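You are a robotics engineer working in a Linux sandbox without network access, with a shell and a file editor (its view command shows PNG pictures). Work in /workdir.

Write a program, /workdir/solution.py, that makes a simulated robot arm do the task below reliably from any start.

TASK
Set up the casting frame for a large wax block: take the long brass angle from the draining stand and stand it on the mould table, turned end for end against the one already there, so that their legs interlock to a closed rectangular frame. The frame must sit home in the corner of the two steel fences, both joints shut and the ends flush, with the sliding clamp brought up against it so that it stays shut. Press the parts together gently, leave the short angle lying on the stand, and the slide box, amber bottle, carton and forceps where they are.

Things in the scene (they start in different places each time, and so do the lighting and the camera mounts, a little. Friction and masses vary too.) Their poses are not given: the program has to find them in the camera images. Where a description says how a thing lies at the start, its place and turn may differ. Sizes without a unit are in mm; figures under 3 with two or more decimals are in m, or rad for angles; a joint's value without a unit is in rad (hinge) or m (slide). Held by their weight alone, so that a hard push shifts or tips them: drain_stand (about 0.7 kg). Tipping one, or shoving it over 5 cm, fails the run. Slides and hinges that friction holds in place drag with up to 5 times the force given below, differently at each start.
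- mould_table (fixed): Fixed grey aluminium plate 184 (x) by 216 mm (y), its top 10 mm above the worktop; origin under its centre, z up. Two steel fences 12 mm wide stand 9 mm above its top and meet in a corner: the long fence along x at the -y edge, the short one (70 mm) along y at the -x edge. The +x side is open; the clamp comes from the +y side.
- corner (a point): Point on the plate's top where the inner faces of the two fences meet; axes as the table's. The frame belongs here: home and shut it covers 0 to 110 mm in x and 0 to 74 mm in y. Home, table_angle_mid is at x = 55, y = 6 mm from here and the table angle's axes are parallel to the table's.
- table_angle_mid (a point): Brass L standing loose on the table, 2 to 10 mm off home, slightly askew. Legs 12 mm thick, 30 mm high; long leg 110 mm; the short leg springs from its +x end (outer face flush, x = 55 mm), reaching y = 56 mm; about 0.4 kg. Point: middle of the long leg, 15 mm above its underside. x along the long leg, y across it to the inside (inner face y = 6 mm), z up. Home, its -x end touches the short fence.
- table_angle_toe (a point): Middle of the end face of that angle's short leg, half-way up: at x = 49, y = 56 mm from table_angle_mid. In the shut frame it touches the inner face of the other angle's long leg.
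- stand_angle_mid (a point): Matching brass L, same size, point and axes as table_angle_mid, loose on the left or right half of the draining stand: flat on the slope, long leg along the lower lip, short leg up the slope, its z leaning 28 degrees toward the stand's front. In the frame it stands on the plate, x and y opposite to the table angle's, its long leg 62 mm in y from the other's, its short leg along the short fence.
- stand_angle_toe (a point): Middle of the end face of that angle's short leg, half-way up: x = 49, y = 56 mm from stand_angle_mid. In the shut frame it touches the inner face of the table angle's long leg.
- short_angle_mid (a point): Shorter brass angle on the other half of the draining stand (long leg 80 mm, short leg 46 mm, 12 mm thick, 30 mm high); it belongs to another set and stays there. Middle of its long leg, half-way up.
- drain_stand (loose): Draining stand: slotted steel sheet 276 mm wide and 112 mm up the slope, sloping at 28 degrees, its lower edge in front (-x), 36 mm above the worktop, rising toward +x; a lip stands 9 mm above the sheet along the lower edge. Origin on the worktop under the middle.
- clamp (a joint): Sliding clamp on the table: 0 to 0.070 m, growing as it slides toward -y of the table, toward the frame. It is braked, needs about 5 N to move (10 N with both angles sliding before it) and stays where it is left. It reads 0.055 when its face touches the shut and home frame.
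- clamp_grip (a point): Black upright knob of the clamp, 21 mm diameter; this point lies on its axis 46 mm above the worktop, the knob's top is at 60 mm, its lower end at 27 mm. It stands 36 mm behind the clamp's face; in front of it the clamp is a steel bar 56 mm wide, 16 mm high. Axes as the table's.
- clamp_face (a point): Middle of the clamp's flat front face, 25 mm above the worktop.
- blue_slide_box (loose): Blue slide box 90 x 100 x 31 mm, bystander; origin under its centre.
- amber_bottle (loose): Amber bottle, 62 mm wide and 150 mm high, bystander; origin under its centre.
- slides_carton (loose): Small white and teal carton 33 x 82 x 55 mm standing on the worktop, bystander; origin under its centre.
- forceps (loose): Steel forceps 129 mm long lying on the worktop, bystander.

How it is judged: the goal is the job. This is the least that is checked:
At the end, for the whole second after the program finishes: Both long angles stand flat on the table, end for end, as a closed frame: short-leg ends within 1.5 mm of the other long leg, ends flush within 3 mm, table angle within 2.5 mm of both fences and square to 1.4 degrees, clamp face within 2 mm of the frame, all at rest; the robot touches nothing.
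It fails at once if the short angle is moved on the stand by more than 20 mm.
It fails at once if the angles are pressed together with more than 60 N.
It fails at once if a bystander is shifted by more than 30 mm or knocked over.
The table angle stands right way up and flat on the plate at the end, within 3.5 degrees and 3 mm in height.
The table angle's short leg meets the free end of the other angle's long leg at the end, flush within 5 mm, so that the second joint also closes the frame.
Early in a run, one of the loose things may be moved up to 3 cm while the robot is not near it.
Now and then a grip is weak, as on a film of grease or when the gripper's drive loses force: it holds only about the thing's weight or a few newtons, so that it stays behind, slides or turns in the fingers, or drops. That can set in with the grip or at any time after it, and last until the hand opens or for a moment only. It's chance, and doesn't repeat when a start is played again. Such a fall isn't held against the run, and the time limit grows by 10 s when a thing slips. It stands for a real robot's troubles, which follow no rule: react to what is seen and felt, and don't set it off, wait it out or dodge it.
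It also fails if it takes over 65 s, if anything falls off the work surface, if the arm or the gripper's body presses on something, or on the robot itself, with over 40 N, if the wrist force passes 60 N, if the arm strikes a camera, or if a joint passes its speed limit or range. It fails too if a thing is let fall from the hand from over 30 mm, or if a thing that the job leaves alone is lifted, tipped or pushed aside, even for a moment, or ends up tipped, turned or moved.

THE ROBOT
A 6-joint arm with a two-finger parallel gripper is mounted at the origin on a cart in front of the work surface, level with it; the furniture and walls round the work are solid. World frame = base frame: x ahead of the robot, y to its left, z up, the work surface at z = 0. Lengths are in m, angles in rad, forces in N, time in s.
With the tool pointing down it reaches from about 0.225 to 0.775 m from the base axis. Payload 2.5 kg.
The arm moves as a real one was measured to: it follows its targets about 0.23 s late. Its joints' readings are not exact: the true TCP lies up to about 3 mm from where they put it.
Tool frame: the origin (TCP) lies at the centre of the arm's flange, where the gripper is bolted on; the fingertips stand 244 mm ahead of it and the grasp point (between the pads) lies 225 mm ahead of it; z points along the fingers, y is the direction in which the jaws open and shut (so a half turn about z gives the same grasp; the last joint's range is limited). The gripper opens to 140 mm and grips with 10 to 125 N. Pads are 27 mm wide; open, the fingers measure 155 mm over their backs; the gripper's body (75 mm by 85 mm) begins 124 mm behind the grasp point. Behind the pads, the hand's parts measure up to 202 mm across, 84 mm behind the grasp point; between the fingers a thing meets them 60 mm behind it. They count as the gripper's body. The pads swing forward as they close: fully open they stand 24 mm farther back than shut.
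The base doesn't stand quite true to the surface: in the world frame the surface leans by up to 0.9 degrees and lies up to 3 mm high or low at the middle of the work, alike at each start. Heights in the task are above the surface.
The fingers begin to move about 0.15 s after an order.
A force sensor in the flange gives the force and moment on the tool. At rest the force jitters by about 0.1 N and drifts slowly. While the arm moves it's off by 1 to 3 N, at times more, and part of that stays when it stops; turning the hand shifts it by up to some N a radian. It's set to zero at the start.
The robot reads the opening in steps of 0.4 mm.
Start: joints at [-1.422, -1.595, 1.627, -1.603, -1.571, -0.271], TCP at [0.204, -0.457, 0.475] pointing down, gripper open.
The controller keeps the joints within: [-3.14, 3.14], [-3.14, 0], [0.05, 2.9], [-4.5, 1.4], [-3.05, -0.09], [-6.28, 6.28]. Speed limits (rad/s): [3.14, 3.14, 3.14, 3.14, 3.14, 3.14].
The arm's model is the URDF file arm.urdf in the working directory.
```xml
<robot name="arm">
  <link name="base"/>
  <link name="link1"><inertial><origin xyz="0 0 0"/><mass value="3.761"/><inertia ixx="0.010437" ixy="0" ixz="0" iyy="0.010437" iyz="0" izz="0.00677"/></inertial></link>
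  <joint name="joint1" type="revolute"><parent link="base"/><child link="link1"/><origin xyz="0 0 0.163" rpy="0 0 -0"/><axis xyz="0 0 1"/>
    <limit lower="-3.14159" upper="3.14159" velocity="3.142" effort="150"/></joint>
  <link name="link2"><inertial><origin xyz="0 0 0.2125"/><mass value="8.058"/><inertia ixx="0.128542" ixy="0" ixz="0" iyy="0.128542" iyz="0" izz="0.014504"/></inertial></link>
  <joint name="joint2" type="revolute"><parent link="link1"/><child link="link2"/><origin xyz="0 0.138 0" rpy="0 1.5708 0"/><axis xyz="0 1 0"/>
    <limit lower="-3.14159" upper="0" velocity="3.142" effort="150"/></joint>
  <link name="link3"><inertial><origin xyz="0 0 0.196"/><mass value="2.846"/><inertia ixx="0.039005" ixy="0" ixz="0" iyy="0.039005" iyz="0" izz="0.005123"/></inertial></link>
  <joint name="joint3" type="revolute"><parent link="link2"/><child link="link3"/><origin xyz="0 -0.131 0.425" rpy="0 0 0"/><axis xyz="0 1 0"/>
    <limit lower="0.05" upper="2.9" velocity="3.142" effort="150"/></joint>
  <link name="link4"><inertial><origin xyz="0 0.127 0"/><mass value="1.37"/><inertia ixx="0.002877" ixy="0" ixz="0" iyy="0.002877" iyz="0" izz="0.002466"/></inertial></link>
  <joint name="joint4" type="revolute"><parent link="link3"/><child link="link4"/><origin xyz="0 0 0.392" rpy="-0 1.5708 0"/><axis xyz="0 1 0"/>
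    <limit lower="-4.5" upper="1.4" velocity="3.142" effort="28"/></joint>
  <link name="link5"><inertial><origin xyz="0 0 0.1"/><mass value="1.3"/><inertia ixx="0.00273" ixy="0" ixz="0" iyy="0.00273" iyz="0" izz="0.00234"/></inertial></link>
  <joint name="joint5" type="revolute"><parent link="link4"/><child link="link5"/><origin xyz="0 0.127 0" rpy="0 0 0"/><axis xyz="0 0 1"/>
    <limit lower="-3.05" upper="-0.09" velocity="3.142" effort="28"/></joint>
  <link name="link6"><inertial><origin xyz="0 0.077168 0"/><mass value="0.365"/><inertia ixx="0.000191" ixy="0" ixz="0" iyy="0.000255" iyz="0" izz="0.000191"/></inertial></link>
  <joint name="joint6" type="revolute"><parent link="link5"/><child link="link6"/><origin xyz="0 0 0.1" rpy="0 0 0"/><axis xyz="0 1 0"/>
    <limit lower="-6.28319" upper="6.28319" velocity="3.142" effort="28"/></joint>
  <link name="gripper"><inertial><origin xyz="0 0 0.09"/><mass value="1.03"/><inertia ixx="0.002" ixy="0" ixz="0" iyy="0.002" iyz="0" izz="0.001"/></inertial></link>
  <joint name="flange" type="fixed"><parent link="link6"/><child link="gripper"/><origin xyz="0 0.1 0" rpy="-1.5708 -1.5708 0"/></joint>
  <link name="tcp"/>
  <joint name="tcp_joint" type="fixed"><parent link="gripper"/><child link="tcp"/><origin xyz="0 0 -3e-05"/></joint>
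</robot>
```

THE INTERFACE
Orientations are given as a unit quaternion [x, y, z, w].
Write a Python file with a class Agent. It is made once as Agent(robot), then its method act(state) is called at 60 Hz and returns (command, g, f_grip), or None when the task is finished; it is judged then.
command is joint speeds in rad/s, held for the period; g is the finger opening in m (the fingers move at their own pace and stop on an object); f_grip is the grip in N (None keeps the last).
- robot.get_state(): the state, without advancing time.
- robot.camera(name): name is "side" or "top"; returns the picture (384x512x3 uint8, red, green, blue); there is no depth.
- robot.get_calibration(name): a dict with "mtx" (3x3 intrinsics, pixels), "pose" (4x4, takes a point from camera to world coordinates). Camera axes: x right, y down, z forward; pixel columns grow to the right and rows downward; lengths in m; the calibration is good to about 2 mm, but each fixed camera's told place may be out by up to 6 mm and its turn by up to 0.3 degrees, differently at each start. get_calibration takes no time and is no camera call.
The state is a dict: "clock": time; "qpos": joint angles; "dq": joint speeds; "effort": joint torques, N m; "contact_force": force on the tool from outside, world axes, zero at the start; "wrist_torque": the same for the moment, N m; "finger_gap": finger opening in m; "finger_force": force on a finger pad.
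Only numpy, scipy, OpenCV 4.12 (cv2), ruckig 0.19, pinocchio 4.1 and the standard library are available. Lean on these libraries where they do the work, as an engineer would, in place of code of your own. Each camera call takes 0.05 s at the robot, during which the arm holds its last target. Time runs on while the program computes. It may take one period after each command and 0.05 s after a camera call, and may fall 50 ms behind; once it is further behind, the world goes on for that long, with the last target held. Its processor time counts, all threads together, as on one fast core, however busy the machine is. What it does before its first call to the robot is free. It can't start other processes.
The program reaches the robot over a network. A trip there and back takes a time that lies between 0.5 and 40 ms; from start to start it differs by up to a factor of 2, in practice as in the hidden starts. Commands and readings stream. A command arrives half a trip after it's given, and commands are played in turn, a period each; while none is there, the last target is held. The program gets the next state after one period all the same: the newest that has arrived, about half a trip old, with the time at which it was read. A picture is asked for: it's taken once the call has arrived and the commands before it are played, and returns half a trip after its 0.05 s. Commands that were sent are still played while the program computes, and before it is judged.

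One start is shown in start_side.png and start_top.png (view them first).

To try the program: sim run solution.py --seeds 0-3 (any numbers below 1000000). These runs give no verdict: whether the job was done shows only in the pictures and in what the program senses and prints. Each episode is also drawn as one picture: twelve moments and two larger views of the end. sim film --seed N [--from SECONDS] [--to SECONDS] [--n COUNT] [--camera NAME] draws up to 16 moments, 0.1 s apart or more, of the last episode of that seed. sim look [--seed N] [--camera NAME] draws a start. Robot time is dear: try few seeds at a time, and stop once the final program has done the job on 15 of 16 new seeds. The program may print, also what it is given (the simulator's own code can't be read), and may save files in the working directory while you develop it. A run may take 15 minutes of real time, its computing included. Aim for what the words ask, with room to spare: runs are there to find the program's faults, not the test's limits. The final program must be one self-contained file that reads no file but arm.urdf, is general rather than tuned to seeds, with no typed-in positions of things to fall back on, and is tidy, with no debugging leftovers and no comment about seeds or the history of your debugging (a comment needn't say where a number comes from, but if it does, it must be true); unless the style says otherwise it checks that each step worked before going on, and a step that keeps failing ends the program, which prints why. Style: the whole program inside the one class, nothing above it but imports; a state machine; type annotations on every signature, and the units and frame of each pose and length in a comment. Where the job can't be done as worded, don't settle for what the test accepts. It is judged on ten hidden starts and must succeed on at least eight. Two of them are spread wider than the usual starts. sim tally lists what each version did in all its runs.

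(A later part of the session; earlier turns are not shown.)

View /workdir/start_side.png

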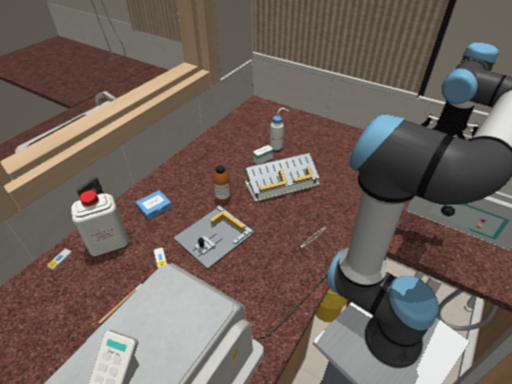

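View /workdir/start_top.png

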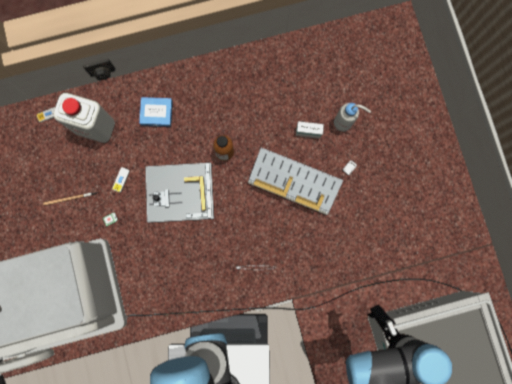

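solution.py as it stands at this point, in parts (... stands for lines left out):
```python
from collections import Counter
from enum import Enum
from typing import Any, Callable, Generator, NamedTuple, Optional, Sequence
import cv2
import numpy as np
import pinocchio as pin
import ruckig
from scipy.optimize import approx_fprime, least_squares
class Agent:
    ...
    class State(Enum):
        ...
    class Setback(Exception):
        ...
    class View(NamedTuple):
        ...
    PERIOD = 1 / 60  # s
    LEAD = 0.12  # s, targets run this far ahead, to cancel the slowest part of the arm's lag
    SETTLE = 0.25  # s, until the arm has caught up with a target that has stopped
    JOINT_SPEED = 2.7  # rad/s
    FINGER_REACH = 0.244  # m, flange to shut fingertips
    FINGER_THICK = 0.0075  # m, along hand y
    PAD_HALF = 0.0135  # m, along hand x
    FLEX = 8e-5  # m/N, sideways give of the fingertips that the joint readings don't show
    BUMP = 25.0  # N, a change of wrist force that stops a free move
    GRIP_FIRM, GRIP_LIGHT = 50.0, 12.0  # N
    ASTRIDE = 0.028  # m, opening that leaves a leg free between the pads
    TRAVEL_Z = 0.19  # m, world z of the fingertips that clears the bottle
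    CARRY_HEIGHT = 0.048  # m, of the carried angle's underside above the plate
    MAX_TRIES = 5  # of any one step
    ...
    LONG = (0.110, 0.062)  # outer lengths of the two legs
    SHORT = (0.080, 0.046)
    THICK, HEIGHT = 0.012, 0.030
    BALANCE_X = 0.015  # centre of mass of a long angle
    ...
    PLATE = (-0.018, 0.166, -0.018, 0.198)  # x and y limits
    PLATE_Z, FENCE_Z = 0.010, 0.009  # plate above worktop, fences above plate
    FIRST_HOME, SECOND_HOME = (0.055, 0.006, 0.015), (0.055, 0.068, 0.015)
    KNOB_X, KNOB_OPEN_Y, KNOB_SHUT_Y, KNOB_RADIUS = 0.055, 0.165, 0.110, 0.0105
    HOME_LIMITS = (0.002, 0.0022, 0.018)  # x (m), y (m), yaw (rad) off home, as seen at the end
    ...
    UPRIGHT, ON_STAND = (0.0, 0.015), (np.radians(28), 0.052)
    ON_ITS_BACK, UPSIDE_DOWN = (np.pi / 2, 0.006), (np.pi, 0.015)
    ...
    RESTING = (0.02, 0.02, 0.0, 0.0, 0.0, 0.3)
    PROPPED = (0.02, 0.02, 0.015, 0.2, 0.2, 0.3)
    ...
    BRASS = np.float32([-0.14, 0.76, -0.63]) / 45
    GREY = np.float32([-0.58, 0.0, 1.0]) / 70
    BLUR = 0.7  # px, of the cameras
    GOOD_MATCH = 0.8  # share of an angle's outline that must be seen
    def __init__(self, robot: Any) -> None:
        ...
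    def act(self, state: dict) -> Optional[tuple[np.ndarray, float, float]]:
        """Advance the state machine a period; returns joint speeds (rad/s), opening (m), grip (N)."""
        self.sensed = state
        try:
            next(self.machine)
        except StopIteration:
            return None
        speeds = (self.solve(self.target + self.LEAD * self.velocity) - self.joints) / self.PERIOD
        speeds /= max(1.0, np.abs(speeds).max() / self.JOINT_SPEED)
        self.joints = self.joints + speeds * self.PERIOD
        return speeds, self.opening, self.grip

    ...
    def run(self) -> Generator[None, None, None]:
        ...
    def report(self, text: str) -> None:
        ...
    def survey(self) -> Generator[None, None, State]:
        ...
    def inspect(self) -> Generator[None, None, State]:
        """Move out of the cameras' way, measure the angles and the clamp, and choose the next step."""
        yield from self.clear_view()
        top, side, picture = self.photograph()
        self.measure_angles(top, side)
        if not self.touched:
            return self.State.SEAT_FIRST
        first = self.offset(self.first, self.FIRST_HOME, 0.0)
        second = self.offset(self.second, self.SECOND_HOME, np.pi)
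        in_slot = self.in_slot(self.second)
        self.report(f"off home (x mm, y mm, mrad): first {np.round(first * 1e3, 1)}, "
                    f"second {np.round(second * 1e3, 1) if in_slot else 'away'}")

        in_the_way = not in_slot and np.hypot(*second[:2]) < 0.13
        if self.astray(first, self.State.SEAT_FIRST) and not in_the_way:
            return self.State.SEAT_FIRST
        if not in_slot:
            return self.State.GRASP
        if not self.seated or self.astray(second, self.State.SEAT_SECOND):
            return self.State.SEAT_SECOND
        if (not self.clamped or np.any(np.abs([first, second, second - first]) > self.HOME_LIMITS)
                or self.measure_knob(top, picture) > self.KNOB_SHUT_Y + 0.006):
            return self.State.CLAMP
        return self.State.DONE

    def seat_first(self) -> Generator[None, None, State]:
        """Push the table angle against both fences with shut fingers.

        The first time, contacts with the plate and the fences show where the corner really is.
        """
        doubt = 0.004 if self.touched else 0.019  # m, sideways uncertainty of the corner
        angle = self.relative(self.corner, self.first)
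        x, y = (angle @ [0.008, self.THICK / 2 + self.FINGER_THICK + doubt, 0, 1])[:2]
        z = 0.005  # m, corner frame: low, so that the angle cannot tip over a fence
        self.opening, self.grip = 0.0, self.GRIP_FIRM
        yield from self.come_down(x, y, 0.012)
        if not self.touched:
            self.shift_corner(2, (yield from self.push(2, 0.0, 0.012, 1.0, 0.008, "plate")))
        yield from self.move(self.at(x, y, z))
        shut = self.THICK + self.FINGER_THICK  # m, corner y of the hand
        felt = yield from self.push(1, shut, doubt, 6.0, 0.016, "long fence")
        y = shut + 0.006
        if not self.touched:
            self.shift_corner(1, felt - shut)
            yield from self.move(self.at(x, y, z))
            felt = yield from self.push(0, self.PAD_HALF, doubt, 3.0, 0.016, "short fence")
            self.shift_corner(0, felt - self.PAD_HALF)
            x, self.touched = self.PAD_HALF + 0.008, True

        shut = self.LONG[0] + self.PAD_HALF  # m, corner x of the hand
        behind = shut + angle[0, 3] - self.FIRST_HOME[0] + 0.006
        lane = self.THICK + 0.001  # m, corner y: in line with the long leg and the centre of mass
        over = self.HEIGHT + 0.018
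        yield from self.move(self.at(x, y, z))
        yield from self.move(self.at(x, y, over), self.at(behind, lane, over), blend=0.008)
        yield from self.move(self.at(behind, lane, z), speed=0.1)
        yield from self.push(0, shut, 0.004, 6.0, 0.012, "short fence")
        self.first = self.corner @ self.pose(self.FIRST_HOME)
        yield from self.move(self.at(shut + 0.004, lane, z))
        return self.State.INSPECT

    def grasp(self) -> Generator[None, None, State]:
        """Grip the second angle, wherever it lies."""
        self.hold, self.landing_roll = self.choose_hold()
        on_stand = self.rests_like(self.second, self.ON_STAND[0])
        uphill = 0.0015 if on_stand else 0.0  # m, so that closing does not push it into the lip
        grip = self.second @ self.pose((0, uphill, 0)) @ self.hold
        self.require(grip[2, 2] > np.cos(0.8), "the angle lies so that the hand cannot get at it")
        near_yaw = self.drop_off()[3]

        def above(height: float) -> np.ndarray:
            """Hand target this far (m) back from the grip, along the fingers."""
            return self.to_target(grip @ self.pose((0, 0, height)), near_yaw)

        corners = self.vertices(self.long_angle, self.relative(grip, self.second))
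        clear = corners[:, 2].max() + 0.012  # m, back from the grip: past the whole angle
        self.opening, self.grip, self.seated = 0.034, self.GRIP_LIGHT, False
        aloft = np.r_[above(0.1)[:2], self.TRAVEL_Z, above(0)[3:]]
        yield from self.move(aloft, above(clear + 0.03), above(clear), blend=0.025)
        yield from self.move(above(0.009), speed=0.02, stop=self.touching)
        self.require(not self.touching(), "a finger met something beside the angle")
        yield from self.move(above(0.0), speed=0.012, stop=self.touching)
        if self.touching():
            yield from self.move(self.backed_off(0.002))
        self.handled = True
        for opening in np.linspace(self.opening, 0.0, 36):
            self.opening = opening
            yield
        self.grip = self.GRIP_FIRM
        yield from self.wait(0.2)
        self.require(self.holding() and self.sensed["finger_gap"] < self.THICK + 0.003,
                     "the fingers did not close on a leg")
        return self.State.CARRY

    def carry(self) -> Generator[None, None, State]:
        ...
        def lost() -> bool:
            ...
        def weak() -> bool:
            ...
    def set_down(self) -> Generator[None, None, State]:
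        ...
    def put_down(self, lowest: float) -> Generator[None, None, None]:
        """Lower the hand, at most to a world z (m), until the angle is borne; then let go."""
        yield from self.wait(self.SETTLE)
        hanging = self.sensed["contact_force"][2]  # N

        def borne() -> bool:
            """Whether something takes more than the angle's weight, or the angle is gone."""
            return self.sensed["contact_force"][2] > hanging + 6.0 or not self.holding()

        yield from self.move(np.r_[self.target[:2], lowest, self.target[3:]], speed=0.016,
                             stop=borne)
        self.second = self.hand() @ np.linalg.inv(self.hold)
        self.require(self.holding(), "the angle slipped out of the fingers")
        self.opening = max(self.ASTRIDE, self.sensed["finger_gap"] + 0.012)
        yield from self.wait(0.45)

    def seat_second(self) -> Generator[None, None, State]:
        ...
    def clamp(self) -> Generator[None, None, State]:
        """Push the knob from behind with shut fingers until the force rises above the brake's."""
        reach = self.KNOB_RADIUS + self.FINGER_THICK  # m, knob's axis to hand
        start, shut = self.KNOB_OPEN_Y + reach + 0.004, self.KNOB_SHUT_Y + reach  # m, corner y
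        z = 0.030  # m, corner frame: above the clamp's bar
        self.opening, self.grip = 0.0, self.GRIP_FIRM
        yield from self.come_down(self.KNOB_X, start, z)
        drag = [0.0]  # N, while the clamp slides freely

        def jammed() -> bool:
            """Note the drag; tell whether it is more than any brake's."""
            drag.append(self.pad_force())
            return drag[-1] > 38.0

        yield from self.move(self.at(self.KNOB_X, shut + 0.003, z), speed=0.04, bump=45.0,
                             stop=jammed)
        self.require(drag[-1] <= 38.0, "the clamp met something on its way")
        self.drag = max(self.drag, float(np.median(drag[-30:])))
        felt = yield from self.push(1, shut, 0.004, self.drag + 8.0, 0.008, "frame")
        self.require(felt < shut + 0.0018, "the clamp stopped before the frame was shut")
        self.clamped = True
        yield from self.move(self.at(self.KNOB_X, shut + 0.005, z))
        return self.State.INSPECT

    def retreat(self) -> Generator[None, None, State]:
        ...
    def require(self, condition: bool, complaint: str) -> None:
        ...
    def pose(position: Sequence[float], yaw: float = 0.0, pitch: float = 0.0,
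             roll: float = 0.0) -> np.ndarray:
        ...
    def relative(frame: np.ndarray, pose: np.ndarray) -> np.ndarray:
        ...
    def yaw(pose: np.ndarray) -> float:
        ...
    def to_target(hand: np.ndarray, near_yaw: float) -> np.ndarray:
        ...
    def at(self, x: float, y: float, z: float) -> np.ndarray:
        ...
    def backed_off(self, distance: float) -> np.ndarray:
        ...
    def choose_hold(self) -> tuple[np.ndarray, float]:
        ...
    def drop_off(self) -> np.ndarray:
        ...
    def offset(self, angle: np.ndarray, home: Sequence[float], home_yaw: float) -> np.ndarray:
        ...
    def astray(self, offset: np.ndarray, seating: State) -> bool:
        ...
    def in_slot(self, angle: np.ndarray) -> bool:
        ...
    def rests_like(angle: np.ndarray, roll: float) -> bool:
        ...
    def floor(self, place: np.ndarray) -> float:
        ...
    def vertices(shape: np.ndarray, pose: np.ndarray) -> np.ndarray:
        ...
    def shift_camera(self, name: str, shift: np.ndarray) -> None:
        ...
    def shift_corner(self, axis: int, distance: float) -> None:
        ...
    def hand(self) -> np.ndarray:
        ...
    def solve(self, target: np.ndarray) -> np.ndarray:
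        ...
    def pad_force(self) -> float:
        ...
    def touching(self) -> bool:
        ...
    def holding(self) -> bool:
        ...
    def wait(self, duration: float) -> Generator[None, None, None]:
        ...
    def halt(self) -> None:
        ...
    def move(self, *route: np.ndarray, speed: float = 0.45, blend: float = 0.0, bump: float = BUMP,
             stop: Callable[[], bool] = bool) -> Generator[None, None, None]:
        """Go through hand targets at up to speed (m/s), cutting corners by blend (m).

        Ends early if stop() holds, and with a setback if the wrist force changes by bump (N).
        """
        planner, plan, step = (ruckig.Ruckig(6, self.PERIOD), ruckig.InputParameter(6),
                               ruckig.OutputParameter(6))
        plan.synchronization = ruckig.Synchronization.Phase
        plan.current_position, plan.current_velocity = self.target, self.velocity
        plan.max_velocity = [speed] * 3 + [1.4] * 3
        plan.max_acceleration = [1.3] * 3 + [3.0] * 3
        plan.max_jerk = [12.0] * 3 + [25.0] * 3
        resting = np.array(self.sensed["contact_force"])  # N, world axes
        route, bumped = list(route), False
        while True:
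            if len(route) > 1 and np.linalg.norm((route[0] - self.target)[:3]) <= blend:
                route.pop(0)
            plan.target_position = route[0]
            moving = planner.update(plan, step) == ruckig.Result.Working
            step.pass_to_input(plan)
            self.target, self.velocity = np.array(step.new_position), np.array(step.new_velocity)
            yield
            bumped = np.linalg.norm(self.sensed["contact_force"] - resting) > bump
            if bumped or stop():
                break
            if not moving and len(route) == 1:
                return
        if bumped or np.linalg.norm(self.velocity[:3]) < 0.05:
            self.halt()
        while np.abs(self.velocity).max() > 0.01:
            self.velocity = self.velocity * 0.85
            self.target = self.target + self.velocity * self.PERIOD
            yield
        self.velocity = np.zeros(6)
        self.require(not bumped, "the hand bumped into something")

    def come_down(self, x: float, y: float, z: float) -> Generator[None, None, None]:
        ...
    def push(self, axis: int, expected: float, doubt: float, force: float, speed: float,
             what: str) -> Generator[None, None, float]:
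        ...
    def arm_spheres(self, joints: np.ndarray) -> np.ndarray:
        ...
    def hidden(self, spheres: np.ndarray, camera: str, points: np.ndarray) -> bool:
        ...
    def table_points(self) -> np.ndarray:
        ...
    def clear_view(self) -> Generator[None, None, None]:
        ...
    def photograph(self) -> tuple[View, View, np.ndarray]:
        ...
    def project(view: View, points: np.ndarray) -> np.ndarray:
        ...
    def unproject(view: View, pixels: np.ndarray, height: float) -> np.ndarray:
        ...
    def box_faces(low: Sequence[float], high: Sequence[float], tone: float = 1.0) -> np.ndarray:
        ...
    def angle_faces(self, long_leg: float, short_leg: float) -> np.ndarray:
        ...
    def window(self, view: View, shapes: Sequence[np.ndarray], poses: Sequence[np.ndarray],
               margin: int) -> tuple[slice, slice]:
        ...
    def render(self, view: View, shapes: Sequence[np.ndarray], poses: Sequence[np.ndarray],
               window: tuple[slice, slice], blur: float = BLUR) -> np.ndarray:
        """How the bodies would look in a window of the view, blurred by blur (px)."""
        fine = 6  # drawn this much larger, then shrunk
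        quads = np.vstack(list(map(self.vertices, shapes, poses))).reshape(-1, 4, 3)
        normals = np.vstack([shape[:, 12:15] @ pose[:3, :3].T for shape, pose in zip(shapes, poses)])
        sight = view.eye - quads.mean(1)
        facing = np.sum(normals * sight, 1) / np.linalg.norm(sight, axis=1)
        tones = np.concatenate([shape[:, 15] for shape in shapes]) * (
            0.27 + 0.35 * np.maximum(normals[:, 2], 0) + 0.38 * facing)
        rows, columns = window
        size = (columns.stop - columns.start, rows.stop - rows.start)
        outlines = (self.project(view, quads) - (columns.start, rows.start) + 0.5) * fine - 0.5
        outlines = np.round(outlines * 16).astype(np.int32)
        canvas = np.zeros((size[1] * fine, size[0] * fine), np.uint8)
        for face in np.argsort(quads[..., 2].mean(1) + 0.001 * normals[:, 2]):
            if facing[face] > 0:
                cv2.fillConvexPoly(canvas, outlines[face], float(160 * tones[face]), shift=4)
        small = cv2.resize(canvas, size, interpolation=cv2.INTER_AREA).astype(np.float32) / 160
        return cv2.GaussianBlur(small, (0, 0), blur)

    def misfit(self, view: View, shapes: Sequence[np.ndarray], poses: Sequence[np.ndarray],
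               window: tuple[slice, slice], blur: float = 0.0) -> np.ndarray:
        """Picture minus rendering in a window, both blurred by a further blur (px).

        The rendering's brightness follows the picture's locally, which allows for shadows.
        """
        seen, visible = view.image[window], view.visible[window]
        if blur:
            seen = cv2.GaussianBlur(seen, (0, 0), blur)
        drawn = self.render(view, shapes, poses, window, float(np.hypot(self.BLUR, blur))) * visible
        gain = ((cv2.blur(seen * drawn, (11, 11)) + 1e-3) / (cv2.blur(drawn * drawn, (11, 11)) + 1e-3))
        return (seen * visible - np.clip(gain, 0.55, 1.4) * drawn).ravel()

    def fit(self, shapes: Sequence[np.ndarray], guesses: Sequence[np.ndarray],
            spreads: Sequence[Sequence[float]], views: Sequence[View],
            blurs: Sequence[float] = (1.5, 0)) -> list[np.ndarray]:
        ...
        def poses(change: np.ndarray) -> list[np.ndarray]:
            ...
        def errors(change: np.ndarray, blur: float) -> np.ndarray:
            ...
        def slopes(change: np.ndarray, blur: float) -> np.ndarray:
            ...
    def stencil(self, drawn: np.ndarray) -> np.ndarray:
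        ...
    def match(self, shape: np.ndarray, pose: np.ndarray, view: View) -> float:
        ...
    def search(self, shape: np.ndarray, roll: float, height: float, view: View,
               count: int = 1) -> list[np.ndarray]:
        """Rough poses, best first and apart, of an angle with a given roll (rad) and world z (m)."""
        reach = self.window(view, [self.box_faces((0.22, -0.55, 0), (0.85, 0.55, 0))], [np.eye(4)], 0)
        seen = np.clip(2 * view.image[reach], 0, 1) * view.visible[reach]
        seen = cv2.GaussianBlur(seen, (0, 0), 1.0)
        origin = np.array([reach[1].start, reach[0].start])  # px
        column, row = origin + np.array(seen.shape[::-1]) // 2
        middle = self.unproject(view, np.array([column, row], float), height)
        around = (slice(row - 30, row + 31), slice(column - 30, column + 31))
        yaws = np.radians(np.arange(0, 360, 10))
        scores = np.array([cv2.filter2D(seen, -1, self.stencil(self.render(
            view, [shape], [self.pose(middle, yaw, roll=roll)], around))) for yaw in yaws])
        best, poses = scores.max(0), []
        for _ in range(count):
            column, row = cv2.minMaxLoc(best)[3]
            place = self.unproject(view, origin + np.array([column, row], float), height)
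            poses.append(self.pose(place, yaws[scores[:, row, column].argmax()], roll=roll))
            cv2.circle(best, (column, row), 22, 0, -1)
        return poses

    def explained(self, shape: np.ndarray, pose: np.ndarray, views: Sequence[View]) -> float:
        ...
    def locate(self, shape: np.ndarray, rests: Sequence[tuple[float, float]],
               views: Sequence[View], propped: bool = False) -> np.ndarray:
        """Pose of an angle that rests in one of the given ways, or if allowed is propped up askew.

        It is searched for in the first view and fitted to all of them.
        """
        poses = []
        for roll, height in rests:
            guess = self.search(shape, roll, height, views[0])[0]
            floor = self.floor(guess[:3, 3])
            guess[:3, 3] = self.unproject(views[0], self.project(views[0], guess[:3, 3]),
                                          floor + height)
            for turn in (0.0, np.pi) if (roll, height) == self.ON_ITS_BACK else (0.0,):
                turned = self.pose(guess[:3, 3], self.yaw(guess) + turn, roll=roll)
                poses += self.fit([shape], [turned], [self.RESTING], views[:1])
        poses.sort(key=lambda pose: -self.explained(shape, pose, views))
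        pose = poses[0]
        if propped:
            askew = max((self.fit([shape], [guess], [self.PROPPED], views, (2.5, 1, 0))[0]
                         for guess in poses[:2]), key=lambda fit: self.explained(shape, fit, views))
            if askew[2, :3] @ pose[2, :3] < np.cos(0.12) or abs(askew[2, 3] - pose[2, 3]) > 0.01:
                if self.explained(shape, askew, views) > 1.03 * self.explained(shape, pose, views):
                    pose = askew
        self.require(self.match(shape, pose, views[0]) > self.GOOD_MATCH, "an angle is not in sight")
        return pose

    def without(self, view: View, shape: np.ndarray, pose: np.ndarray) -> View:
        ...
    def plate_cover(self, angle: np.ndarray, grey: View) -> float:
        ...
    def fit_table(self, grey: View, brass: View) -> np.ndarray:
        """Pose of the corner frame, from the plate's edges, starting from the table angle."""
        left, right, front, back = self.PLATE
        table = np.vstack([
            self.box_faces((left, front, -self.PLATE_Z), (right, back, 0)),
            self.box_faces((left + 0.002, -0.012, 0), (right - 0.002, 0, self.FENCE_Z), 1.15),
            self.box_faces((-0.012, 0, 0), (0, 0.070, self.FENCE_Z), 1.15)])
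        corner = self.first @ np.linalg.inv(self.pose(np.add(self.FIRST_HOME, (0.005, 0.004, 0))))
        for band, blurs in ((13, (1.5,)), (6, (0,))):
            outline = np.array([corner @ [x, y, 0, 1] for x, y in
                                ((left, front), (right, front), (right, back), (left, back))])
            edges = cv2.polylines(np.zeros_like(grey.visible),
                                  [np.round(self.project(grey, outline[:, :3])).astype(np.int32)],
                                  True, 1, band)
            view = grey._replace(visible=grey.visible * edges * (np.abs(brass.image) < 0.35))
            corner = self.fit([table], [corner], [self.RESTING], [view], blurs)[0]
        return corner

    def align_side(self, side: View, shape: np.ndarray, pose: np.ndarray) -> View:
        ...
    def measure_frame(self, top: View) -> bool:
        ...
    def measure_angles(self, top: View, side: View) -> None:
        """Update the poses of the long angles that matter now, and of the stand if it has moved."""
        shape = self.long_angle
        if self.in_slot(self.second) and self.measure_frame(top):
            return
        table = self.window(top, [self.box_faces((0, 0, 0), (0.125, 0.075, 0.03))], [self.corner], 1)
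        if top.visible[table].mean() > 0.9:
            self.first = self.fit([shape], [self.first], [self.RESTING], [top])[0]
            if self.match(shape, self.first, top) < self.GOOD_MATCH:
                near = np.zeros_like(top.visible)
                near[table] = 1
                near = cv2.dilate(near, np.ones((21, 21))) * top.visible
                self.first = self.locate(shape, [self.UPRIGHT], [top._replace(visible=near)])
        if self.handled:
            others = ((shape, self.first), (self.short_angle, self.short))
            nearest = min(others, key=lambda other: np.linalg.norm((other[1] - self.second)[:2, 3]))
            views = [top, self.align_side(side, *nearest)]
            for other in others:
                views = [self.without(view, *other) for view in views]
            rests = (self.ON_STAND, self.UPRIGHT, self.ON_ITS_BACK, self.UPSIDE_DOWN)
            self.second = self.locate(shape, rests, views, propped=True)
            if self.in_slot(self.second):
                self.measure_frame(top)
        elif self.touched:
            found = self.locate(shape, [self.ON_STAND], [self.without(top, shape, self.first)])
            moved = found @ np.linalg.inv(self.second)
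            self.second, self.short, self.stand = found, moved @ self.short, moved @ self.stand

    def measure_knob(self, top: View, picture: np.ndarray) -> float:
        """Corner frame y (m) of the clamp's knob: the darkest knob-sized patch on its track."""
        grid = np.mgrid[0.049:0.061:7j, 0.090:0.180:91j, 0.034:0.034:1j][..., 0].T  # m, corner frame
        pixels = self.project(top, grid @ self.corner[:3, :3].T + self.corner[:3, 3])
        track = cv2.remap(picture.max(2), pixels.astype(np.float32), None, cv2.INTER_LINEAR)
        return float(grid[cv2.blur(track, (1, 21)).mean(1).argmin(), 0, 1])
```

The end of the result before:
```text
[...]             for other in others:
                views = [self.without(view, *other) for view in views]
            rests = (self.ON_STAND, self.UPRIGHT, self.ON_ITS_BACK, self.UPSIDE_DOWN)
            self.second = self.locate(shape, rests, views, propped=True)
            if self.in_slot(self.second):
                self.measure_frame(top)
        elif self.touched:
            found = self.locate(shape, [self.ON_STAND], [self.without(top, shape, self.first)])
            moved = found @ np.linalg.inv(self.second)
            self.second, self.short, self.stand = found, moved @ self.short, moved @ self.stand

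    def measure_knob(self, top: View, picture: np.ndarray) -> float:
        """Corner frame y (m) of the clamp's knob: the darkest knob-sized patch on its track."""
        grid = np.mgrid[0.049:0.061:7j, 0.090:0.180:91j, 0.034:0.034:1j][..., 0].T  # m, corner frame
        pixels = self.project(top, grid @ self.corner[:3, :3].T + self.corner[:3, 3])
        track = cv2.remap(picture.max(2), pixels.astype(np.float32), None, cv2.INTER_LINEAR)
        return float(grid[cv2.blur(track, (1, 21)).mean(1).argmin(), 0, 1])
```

```bash
cd /workdir; python - <<'E'
s=open('solution.py').read()
def rep(a,b,n=1):
    global s
    assert s.count(a)==n,(a,s.count(a))
    s=s.replace(a,b)
rep('''        self.require(self.holding() and self.sensed["finger_gap"] < self.THICK + 0.003,
                     "the fingers did not close on a leg")
''','''        if not self.holding() or self.sensed["finger_gap"] > self.THICK + 0.003:
            yield from self.let_go()
            raise self.Setback("the fingers did not close on a leg")
''')
rep('''        self.opening = max(self.ASTRIDE, self.sensed["finger_gap"] + 0.012)
        yield from self.wait(0.45)
''','''        yield from self.let_go()

    def let_go(self) -> Generator[None, None, None]:
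        """Open the fingers just clear of what is between them."""
        self.opening = max(self.ASTRIDE, self.sensed["finger_gap"] + 0.012)
        yield from self.wait(0.45)
        self.require(self.sensed["finger_gap"] > self.opening - 0.003, "the fingers did not open")
''')
rep('''        self.require(felt < shut + 0.0018,''','''        self.report(f"clamp stopped {(felt - shut) * 1e3:.1f} mm short of the shut position")
        self.require(felt < shut + 0.0018,''')
rep("stop: Callable[[], bool] = bool)","stop: Optional[Callable[[], bool]] = None)")
rep("if bumped or stop():","if bumped or (stop is not None and stop()):")
rep("Advance the state machine a period; returns joint speeds (rad/s), opening (m), grip (N).","Advance one period; returns joint speeds (rad/s), opening (m) and grip (N).")
rep("Move out of the cameras' way, measure the angles and the clamp, and choose the next step.","Move out of the cameras' way, measure the work, and choose the next step.")
rep("over = self.HEIGHT + 0.018\n","over = self.HEIGHT + 0.018  # m, corner z\n")
rep("self.FIRST_HOME[0] + 0.006\n","self.FIRST_HOME[0] + 0.006  # m, corner x\n")
rep("        y = shut + 0.006\n","        y = shut + 0.006  # m, corner frame: clear of the long leg\n")
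rep('''        x, y = (angle @ [0.008, self.THICK / 2 + self.FINGER_THICK + doubt, 0, 1])[:2]
''','''        inside = (0.008, self.THICK / 2 + self.FINGER_THICK + doubt, 0, 1)  # m, angle frame
        x, y = (angle @ inside)[:2]  # m, corner frame
''')
rep("angle = self.relative(self.corner, self.first)\n","angle = self.relative(self.corner, self.first)  # pose in the corner frame\n")
rep("grip = self.second @ self.pose((0, uphill, 0)) @ self.hold\n","grip = self.second @ self.pose((0, uphill, 0)) @ self.hold  # pose of the hand\n")
rep("self.relative(grip, self.second))\n","self.relative(grip, self.second))  # hand frame\n")
rep("above(0)[3:]]\n","above(0)[3:]]  # hand target\n")
rep('''        normals = np.vstack([shape[:, 12:15] @ pose[:3, :3].T for shape, pose in zip(shapes, poses)])''','''        normals = np.vstack([shape[:, 12:15] @ pose[:3, :3].T
                             for shape, pose in zip(shapes, poses)])''')
rep('''        gain = ((cv2.blur(seen * drawn, (11, 11)) + 1e-3) / (cv2.blur(drawn * drawn, (11, 11)) + 1e-3))''','''        gain = ((cv2.blur(seen * drawn, (11, 11)) + 1e-3)
                / (cv2.blur(drawn * drawn, (11, 11)) + 1e-3))''')
rep('''        """Rough poses, best first and apart, of an angle with a given roll (rad) and world z (m)."""
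        reach = self.window(view, [self.box_faces((0.22, -0.55, 0), (0.85, 0.55, 0))], [np.eye(4)], 0)
''','''        """Rough poses, best first, of an angle with a given roll (rad) and world z (m)."""
        in_front = self.box_faces((0.22, -0.55, 0), (0.85, 0.55, 0))  # m, world frame: within reach
        reach = self.window(view, [in_front], [np.eye(4)], 0)
''')
rep('''        self.require(self.match(shape, pose, views[0]) > self.GOOD_MATCH, "an angle is not in sight")''','''        self.require(self.match(shape, pose, views[0]) > self.GOOD_MATCH,
                     "an angle is not in sight")''')
rep('''        table = self.window(top, [self.box_faces((0, 0, 0), (0.125, 0.075, 0.03))], [self.corner], 1)
''','''        place = self.box_faces((0, 0, 0), (0.125, 0.075, 0.03))  # m, corner frame: the frame's
        table = self.window(top, [place], [self.corner], 1)
''')
rep("0.034:0.034:1j][..., 0].T  # m, corner frame","0.034:0.034:1j][..., 0].T  # corner frame")
rep("        table = np.vstack([\n","        table = np.vstack([  # the plate and the two fences, m, corner frame\n")
rep("for band, blurs in ((13, (1.5,)), (6, (0,))):","for band, blurs in ((13, (1.5,)), (6, (0,))):  # px")
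open('solution.py','w').write(s)
E
awk 'length>100{print FNR": "$0}' solution.py; sed -n '/def carry/,/def box_faces/p' solution.py
```

```text
398:         """After a setback, put down anything still held and draw the hand back along its fingers."""
445:         """The steepest way to grip the second angle: hand pose in the angle frame, landing roll (rad).
447:         Upright, it is gripped across the long leg, over its centre of mass unless that keeps failing.
454:             leaning = self.pose(((self.LONG[0] - self.THICK) / 2, 0.028, 0), roll=np.radians(20) - roll)
478:         return bool(np.any(np.abs(offset) > (0.0013 if fussy else self.HOME_LIMITS[0], 0.004, 0.05)))
663:             wished = [("top", table, 0.2), ("side", (needed + work) / 2, 0.6 * self.handled)]  # worth, in m
    def carry(self) -> Generator[None, None, State]:
        """Lift the angle, level it and take it low round the stand's front to above its place."""
        goal = self.drop_off() + [0, 0, self.CARRY_HEIGHT, 0, 0, 0]
        underside = self.vertices(self.long_angle, self.second)[:, 2].min() - self.corner[2, 3]  # m
        picked = self.target
        lifted = picked + [0, 0, max(0.025, self.CARRY_HEIGHT - underside), 0, 0, 0]
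        lane, flank = -0.1, 0.23  # m, stand x and |y| at which the turning angle clears the stand
        start, end = (np.linalg.solve(self.stand, [*place[:3], 1]) for place in (lifted, goal))
        route = []
        if abs(start[1]) < flank and self.floor(lifted[:3]) < self.corner[2, 3]:
            if start[0] > lane:
                route.append(np.r_[(self.stand @ [lane, start[1], 0, 1])[:2], goal[2],
                                   lifted[3], 0, 0])
            if end[0] > lane:
                route.append(np.r_[(self.stand @ [lane, np.clip(end[1], -flank, flank), 0, 1])[:2],
                                   goal[2:]])

        def lost() -> bool:
            """Whether the angle has left the fingers; until then, keep track of it."""
            if self.holding():
                self.second = self.hand() @ np.linalg.inv(self.hold)
            return not self.holding()

        def weak() -> bool:
            """Whether the grip has lost its force, or the angle."""
            return lost() or self.sensed["finger_force"] < self.GRIP_FIRM / 2

        yield from self.move(lifted, speed=0.08, stop=weak)
        if weak():
            yield from self.put_down(picked[2])
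            raise self.Setback("the grip went weak, so the angle was put back")
        yield from self.move(*route, goal, speed=0.3, blend=0.025, stop=lost)
        self.require(not lost(), "the angle slipped out of the fingers")
        return self.State.SET_DOWN

    def set_down(self) -> Generator[None, None, State]:
        """Lower the angle onto the plate. Unless it landed upright as planned, look at it next."""
        goal = self.drop_off()
        yield from self.move(goal + [0, 0, 0.022, 0, 0, 0], speed=0.08)
        yield from self.put_down(goal[2] - 0.012)
        first = self.offset(self.first, self.FIRST_HOME, 0.0)
        as_planned = (self.landing_roll == 0.0 and abs(self.target[2] - goal[2]) < 0.005
                      and not self.astray(first, self.State.SEAT_FIRST))
        return self.State.SEAT_SECOND if as_planned else self.State.RETREAT

    def put_down(self, lowest: float) -> Generator[None, None, None]:
        """Lower the hand, at most to a world z (m), until the angle is borne; then let go."""
        yield from self.wait(self.SETTLE)
        hanging = self.sensed["contact_force"][2]  # N

        def borne() -> bool:
            """Whether something takes more than the angle's weight, or the angle is gone."""
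            return self.sensed["contact_force"][2] > hanging + 6.0 or not self.holding()

        yield from self.move(np.r_[self.target[:2], lowest, self.target[3:]], speed=0.016,
                             stop=borne)
        self.second = self.hand() @ np.linalg.inv(self.hold)
        self.require(self.holding(), "the angle slipped out of the fingers")
        yield from self.let_go()

    def let_go(self) -> Generator[None, None, None]:
        """Open the fingers just clear of what is between them."""
        self.opening = max(self.ASTRIDE, self.sensed["finger_gap"] + 0.012)
        yield from self.wait(0.45)
        self.require(self.sensed["finger_gap"] > self.opening - 0.003, "the fingers did not open")

    def seat_second(self) -> Generator[None, None, State]:
        """With the open fingers astride its long leg, push the angle to the fence, then shut."""
        self.opening, self.grip = self.ASTRIDE, self.GRIP_FIRM
        z = self.HEIGHT / 2  # m, corner frame: above the fences
        if self.target[2] > self.at(0, 0, self.HEIGHT)[2]:
            x, y = (self.relative(self.corner, self.second) @ [self.BALANCE_X, 0, 0, 1])[:2]
            yield from self.come_down(x, y, self.HEIGHT + 0.012)
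            yield from self.move(self.at(x, y, z), speed=0.02, stop=self.touching)
            self.require(not self.touching(), "a finger met something beside the angle")
        yield from self.push(0, self.THICK + self.PAD_HALF, 0.004, 6.0, 0.012, "short fence")
        x, y = self.SECOND_HOME[0] - 0.010, self.relative(self.corner, self.hand())[1, 3]
        yield from self.move(self.at(x, y, z))
        shut = self.LONG[1] + self.THICK - self.ASTRIDE / 2  # m, corner y of the hand
        yield from self.push(1, shut, 0.004, 8.0, 0.012, "table angle")
        self.second, self.seated = self.corner @ self.pose(self.SECOND_HOME, np.pi), True
        yield from self.move(self.at(x, shut + 0.006, z))
        return self.State.INSPECT

    def clamp(self) -> Generator[None, None, State]:
        """Push the knob from behind with shut fingers until the force rises above the brake's."""
        reach = self.KNOB_RADIUS + self.FINGER_THICK  # m, knob's axis to hand
        start, shut = self.KNOB_OPEN_Y + reach + 0.004, self.KNOB_SHUT_Y + reach  # m, corner y
        z = 0.030  # m, corner frame: above the clamp's bar
        self.opening, self.grip = 0.0, self.GRIP_FIRM
        yield from self.come_down(self.KNOB_X, start, z)
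        drag = [0.0]  # N, while the clamp slides freely

        def jammed() -> bool:
            """Note the drag; tell whether it is more than any brake's."""
            drag.append(self.pad_force())
            return drag[-1] > 38.0

        yield from self.move(self.at(self.KNOB_X, shut + 0.003, z), speed=0.04, bump=45.0,
                             stop=jammed)
        self.require(drag[-1] <= 38.0, "the clamp met something on its way")
        self.drag = max(self.drag, float(np.median(drag[-30:])))
        felt = yield from self.push(1, shut, 0.004, self.drag + 8.0, 0.008, "frame")
        self.report(f"clamp stopped {(felt - shut) * 1e3:.1f} mm short of the shut position")
        self.require(felt < shut + 0.0018, "the clamp stopped before the frame was shut")
        self.clamped = True
        yield from self.move(self.at(self.KNOB_X, shut + 0.005, z))
        return self.State.INSPECT

    def retreat(self) -> Generator[None, None, State]:
        """After a setback, put down anything still held and draw the hand back along its fingers."""
        if self.holding():
            yield from self.put_down(0.008)
        yield from self.move(self.backed_off(0.04), speed=0.15, bump=np.inf)
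        return self.State.INSPECT

    def require(self, condition: bool, complaint: str) -> None:
        """End the present step with a setback unless the condition holds."""
        if not condition:
            raise self.Setback(complaint)

    # ------------------------------------------------------------------ geometry

    @staticmethod
    def pose(position: Sequence[float], yaw: float = 0.0, pitch: float = 0.0,
             roll: float = 0.0) -> np.ndarray:
        """Pose from a position (m) and angles (rad), both in the parent frame."""
        matrix = np.eye(4)
        matrix[:3, :3] = pin.rpy.rpyToMatrix(roll, pitch, yaw)
        matrix[:3, 3] = position
        return matrix

    @staticmethod
    def relative(frame: np.ndarray, pose: np.ndarray) -> np.ndarray:
        """A world pose, expressed in the given frame."""
        return np.linalg.solve(frame, pose)

    @staticmethod
    def yaw(pose: np.ndarray) -> float:
        """Heading (rad) of a pose's x axis in its parent frame."""
        return float(np.arctan2(pose[1, 0], pose[0, 0]))

    @staticmethod
    def to_target(hand: np.ndarray, near_yaw: float) -> np.ndarray:
        """Hand target for a hand pose, with its yaw within half a turn of near_yaw (rad)."""
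        roll, pitch, yaw = pin.rpy.matrixToRpy(hand[:3, :3].copy())
        return np.r_[hand[:3, 3], np.unwrap([near_yaw, yaw])[1], pitch, roll]

    def at(self, x: float, y: float, z: float) -> np.ndarray:
        """Hand target at a point (m, corner frame), upright, with the jaws along the table's y."""
        return np.r_[(self.corner @ [x, y, z, 1])[:3], self.yaw(self.corner), 0, 0]

    def backed_off(self, distance: float) -> np.ndarray:
        """Hand target a distance (m) back from the present pose, along the fingers."""
        return self.to_target(self.hand() @ self.pose((0, 0, distance)), self.target[3])

    def choose_hold(self) -> tuple[np.ndarray, float]:
        """The steepest way to grip the second angle: hand pose in the angle frame, landing roll (rad).

        Upright, it is gripped across the long leg, over its centre of mass unless that keeps failing.
        Fallen over, it is gripped across the short leg, rolled past its tipping point and let
        settle, which brings it a quarter turn nearer to upright.
        """
        x = self.BALANCE_X - 0.012 * max(0, self.tries[self.State.GRASP] - 1)  # m
        holds = [(self.pose((x, 0, 0), np.pi), 0.0)]
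        for roll, _ in (self.ON_ITS_BACK, self.UPSIDE_DOWN):
            leaning = self.pose(((self.LONG[0] - self.THICK) / 2, 0.028, 0), roll=np.radians(20) - roll)
            holds.append((leaning @ self.pose((0, 0, 0), -np.pi / 2), roll - np.radians(60)))
        return max(holds, key=lambda hold: (self.second @ hold[0])[2, 2])

    def drop_off(self) -> np.ndarray:
        """Hand target that stands the held angle on the plate, clear of the fence and the first."""
        _, proud, skew = self.offset(self.first, self.FIRST_HOME, 0.0)
        clear = np.array([0.022, 0.016, 0] if self.landing_roll else [0.008, 0.005, 0])  # m
        clear[1] += np.clip(proud + abs(skew) * self.LONG[0] / 2, 0, 0.02)
        angle = self.pose(self.SECOND_HOME + clear, np.pi, roll=self.landing_roll)
        angle[2, 3] -= self.vertices(self.long_angle, angle)[:, 2].min()
        return self.to_target(self.corner @ angle @ self.hold, self.yaw(self.corner))

    def offset(self, angle: np.ndarray, home: Sequence[float], home_yaw: float) -> np.ndarray:
        """How far an angle's pose is from a home in the corner frame: x (m), y (m), yaw (rad)."""
        local = self.relative(self.corner, angle)
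        return np.r_[local[:2, 3] - home[:2], self.yaw(local @ self.pose((0, 0, 0), -home_yaw))]

    def astray(self, offset: np.ndarray, seating: State) -> bool:
        """Whether an angle this far off home (m, m, rad) needs its seating step again.

        The clamp takes up a little in y and yaw but nothing in x, so a doubtful x gets one more go.
        """
        fussy = not self.clamped and self.tries[seating] < 2
        return bool(np.any(np.abs(offset) > (0.0013 if fussy else self.HOME_LIMITS[0], 0.004, 0.05)))

    def in_slot(self, angle: np.ndarray) -> bool:
        """Whether the second angle, at this pose, can be slid home without lifting it."""
        x, y, turn = self.offset(angle, self.SECOND_HOME, np.pi)
        height = self.relative(self.corner, angle)[2, 3] - self.HEIGHT / 2  # m, above the plate
        return bool(-0.003 < x < 0.035 and -0.003 < y < 0.028 and abs(turn) < 0.15
                    and self.rests_like(angle, 0.0) and height < 0.004)

    @staticmethod
    def rests_like(angle: np.ndarray, roll: float) -> bool:
        """Whether an angle's pose has its long leg level and about this roll (rad)."""
        return bool(angle[2, :3] @ [0, np.sin(roll), np.cos(roll)] > np.cos(0.1))

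    def floor(self, place: np.ndarray) -> float:
        """World z (m) of the plate or the worktop under a place (m, world frame)."""
        x, y = np.linalg.solve(self.corner, [*place, 1])[:2]
        left, right, front, back = self.PLATE
        return self.corner[2, 3] - (0.0 if left < x < right and front < y < back else self.PLATE_Z)

    @staticmethod
    def vertices(shape: np.ndarray, pose: np.ndarray) -> np.ndarray:
        """The corners (m) of a body's faces, four to a face, in the parent frame of its pose."""
        return shape[:, :12].reshape(-1, 3) @ pose[:3, :3].T + pose[:3, 3]

    def shift_camera(self, name: str, shift: np.ndarray) -> None:
        """Correct a camera's place by a shift (m, world frame)."""
        self.cameras[name]["pose"] = self.pose(shift) @ self.cameras[name]["pose"]

    def shift_corner(self, axis: int, distance: float) -> None:
        """Move the cameras, and all they have seen, a distance (m) along a corner frame axis."""
        shift = self.corner[:3, axis] * distance
        for name in self.cameras:
            self.shift_camera(name, shift)
        self.corner, self.first, self.second, self.short, self.stand = self.pose(shift) @ np.array(
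            [self.corner, self.first, self.second, self.short, self.stand])

    # ------------------------------------------------------------------ motion and touch

    def hand(self) -> np.ndarray:
        """Pose of the hand, by the joint readings."""
        pin.framesForwardKinematics(self.model, self.data, np.asarray(self.sensed["qpos"]))
        return (self.data.oMf[self.flange] * self.flange_to_hand).homogeneous

    def solve(self, target: np.ndarray) -> np.ndarray:
        """Joint angles (rad) for a hand target, near the present ones and within the limits."""
        goal = pin.SE3(self.pose(target[:3], *target[3:])) * self.flange_to_hand.inverse()
        joints = self.joints.copy()
        for _ in range(30):
            pin.framesForwardKinematics(self.model, self.data, joints)
            error = pin.log6(self.data.oMf[self.flange].actInv(goal)).vector
            if np.abs(error).max() < 1e-6:
                break
            jacobian = pin.computeFrameJacobian(self.model, self.data, joints, self.flange)
            step = np.linalg.solve(jacobian.T @ jacobian + 1e-5 * np.eye(6), jacobian.T @ error)
            joints += step / max(1.0, np.abs(step).max() / 0.4)
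        return np.clip(joints, self.model.lowerPositionLimit + 0.02,
                       self.model.upperPositionLimit - 0.02)

    def pad_force(self) -> float:
        """Total force (N) on the two pads."""
        return 2 * self.sensed["finger_force"]

    def touching(self) -> bool:
        """Whether a finger touches anything."""
        return self.pad_force() > 0.5

    def holding(self) -> bool:
        """Whether the closing fingers are held apart by something."""
        return bool(self.opening == 0.0 and self.sensed["finger_gap"] > 0.005)

    def wait(self, duration: float) -> Generator[None, None, None]:
        """Hold the target for a duration (s)."""
        for _ in range(round(duration / self.PERIOD)):
            yield

    def halt(self) -> None:
        """Stop a slow move at once, where the hand now is."""
        self.target, self.velocity = self.to_target(self.hand(), self.target[3]), np.zeros(6)

    def move(self, *route: np.ndarray, speed: float = 0.45, blend: float = 0.0, bump: float = BUMP,
             stop: Optional[Callable[[], bool]] = None) -> Generator[None, None, None]:
        """Go through hand targets at up to speed (m/s), cutting corners by blend (m).

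        Ends early if stop() holds, and with a setback if the wrist force changes by bump (N).
        """
        planner, plan, step = (ruckig.Ruckig(6, self.PERIOD), ruckig.InputParameter(6),
                               ruckig.OutputParameter(6))
        plan.synchronization = ruckig.Synchronization.Phase
        plan.current_position, plan.current_velocity = self.target, self.velocity
        plan.max_velocity = [speed] * 3 + [1.4] * 3
        plan.max_acceleration = [1.3] * 3 + [3.0] * 3
        plan.max_jerk = [12.0] * 3 + [25.0] * 3
        resting = np.array(self.sensed["contact_force"])  # N, world axes
        route, bumped = list(route), False
        while True:
            if len(route) > 1 and np.linalg.norm((route[0] - self.target)[:3]) <= blend:
                route.pop(0)
            plan.target_position = route[0]
            moving = planner.update(plan, step) == ruckig.Result.Working
            step.pass_to_input(plan)
            self.target, self.velocity = np.array(step.new_position), np.array(step.new_velocity)
            yield
            bumped = np.linalg.norm(self.sensed["contact_force"] - resting) > bump
            if bumped or (stop is not None and stop()):
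                break
            if not moving and len(route) == 1:
                return
        if bumped or np.linalg.norm(self.velocity[:3]) < 0.05:
            self.halt()
        while np.abs(self.velocity).max() > 0.01:
            self.velocity = self.velocity * 0.85
            self.target = self.target + self.velocity * self.PERIOD
            yield
        self.velocity = np.zeros(6)
        self.require(not bumped, "the hand bumped into something")

    def come_down(self, x: float, y: float, z: float) -> Generator[None, None, None]:
        """Travel to above a point (m, corner frame), then straight down to it."""
        goal = self.at(x, y, z)
        yield from self.move(np.r_[goal[:2], self.TRAVEL_Z, goal[3:]], goal, blend=0.02)

    def push(self, axis: int, expected: float, doubt: float, force: float, speed: float,
             what: str) -> Generator[None, None, float]:
        """Push backward along a corner frame axis until the fingers feel a force (N).

        The stop is sought at speed (m/s), within doubt (m) of the expected coordinate (m).
        Returns the hand's coordinate (m, corner frame) at the stop.
        """
        backward = -self.corner[:3, axis]
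        resting = self.sensed["contact_force"] @ backward - self.pad_force()  # N
        pace = 0.0  # m/s
        while True:
            ahead = (self.corner[:3, 3] - self.target[:3]) @ backward - expected  # m, to the stop
            pace = min(pace + 0.4 * self.PERIOD, speed + 6.0 * max(0.0, ahead - doubt), 0.06)
            self.velocity = np.r_[backward * pace, 0, 0, 0]
            self.target = self.target + self.velocity * self.PERIOD
            yield
            felt = self.pad_force()
            found = self.relative(self.corner, self.hand())[axis, 3] + self.FLEX * felt
            bumped = resting - self.sensed["contact_force"] @ backward > force + 10.0
            if felt > force or bumped or found < expected - doubt:
                break
        self.halt()
        self.require(felt > force or not bumped, "the hand bumped into something")
        self.require(found >= expected - doubt, f"did not feel the {what}")
        self.require(found <= expected + doubt, f"stopped short of the {what}")
        return float(found)

    # ------------------------------------------------------------------ keeping out of view

    def arm_spheres(self, joints: np.ndarray) -> np.ndarray:
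        """Spheres that cover the arm at joint angles (rad): rows of world x, y, z, radius (m)."""
        pin.forwardKinematics(self.model, self.data, joints)
        spine = ((1, (0, 0, -0.16), 0.08), (1, (0, 0, 0), 0.08), (2, (0, 0.02, 0), 0.08),
                 (2, (0, 0.02, 0.425), 0.08), (3, (0, 0, 0), 0.07), (4, (0, -0.01, 0), 0.06),
                 (5, (0, 0, -0.01), 0.06), (6, (0, -0.01, 0), 0.06), (6, (0, 0.14, 0), 0.05),
                 (6, (0, 0.24, 0), 0.075), (6, (0, 0.33, 0), 0.03))  # joint, point in its frame
        knots = np.array([[*self.data.oMi[joint].act(np.array(point, float)), radius]
                          for joint, point, radius in spine])
        return np.linspace(knots[:-1], knots[1:], 10).reshape(-1, 4)

    def hidden(self, spheres: np.ndarray, camera: str, points: np.ndarray) -> bool:
        """Whether any sphere lies between a camera and any of the points (m, world frame)."""
        eye = self.cameras[camera]["pose"][:3, 3]
        rays = (points - eye) / np.linalg.norm(points - eye, axis=1, keepdims=True)
        misses = np.linalg.norm(np.cross((spheres[:, :3] - eye)[:, None], rays), axis=2)
        return bool(np.any(misses < spheres[:, 3:]))

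    def table_points(self) -> np.ndarray:
        """Points (m, world frame) spread over the frame's place and the clamp's track."""
        return np.array([(self.corner @ [x, y, 0.02, 1])[:3] for x in (-0.015, 0.055, 0.135)
                         for y in (-0.015, 0.04, 0.1, 0.185)])

    def clear_view(self) -> Generator[None, None, None]:
        """Rise and move to a near spot from which the arm does not hide the work.

        Each inspection that has failed makes the arm keep farther off.
        """
        margin = [0, 0, 0, min(0.04 * self.tries[self.State.INSPECT], 0.08)]  # m, on the radii
        table, slot = self.table_points(), self.at(*self.SECOND_HOME)
        if self.touched and not self.in_slot(self.second):
            work = self.second[:3, 3]
            square = np.mgrid[-1:1:4j, -1:1:4j, 0:0:1j].reshape(3, -1).T
            needed = work * [1, 1, 0.5] + square * (0.11 if self.handled else 0.085)
            wished = [("top", table, 0.2), ("side", (needed + work) / 2, 0.6 * self.handled)]  # worth, in m
            yaw = self.to_target(self.second @ self.choose_hold()[0], slot[3])[3]
        else:
            work, needed, wished, yaw = slot[:3], table, [], slot[3]
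        spots = [np.r_[work[:2] - (back, right), self.TRAVEL_Z, yaw, 0, 0]
                 for back in np.arange(-0.12, 0.33, 0.04) for right in np.arange(-0.4, 0.45, 0.04)]
        spots = [spot for spot in spots if np.hypot(*spot[:2]) < 0.68
                 and 0.3 < spot[0] < max(work[0], slot[0]) + 0.01 and spot[1] < slot[1] - 0.1]
        best, lowest = None, np.inf
        for spot in sorted(spots, key=lambda spot: np.linalg.norm(spot[:2] - work[:2])):
            cost = np.linalg.norm(spot[:2] - work[:2])  # m
            if cost >= lowest:
                break
            spheres = self.arm_spheres(self.solve(spot))
            if not self.hidden(spheres, "top", needed):
                cost += 1.0 * self.hidden(spheres + margin, "top", needed)
                cost += sum(worth * self.hidden(spheres, camera, points)
                            for camera, points, worth in wished)
                if cost < lowest:
                    best, lowest = spot, cost
        self.require(best is not None, "the arm cannot get out of the top camera's view")
        risen = np.r_[self.target[:2], max(self.target[2], self.TRAVEL_Z), self.target[3:]]
        yield from self.move(risen, best, blend=0.04)
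        yield from self.wait(self.SETTLE)

    # ------------------------------------------------------------------ vision

    def photograph(self) -> tuple[View, View, np.ndarray]:
        """Brass views of the top and side cameras, without the arm, and the top picture itself."""
        pictures = {name: self.robot.camera(name).astype(np.float32) for name in self.cameras}
        spheres = self.arm_spheres(np.asarray(self.sensed["qpos"]))
        views = []
        for name, camera in self.cameras.items():
            view = self.View(pictures[name] @ self.BRASS, np.ones(pictures[name].shape[:2], "f4"),
                             camera["mtx"] @ np.linalg.inv(camera["pose"])[:3],
                             camera["pose"][:3, 3])
            depths = spheres[:, :3] @ view.projection[2, :3] + view.projection[2, 3]  # m
            for pixel, radius in zip(self.project(view, spheres[:, :3]),
                                     camera["mtx"][0, 0] * spheres[:, 3] / depths):
                cv2.circle(view.visible, tuple(pixel.astype(int).tolist()), int(abs(radius)), 0, -1)
            views.append(view)
        return views[0], views[1], pictures["top"]

    @staticmethod
    def project(view: View, points: np.ndarray) -> np.ndarray:
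        """Pixels (column, row) of points (m, world frame)."""
        pixels = points @ view.projection[:, :3].T + view.projection[:, 3]
        return pixels[..., :2] / pixels[..., 2:]

    @staticmethod
    def unproject(view: View, pixels: np.ndarray, height: float) -> np.ndarray:
        """Points (m, world frame) seen at pixels (column, row), given their world z (m)."""
        rays = np.insert(pixels, 2, 1.0, axis=-1) @ np.linalg.inv(view.projection[:, :3]).T
        return view.eye + rays * (height - view.eye[2]) / rays[..., 2:]

    @staticmethod
    def box_faces(low: Sequence[float], high: Sequence[float], tone: float = 1.0) -> np.ndarray:
```

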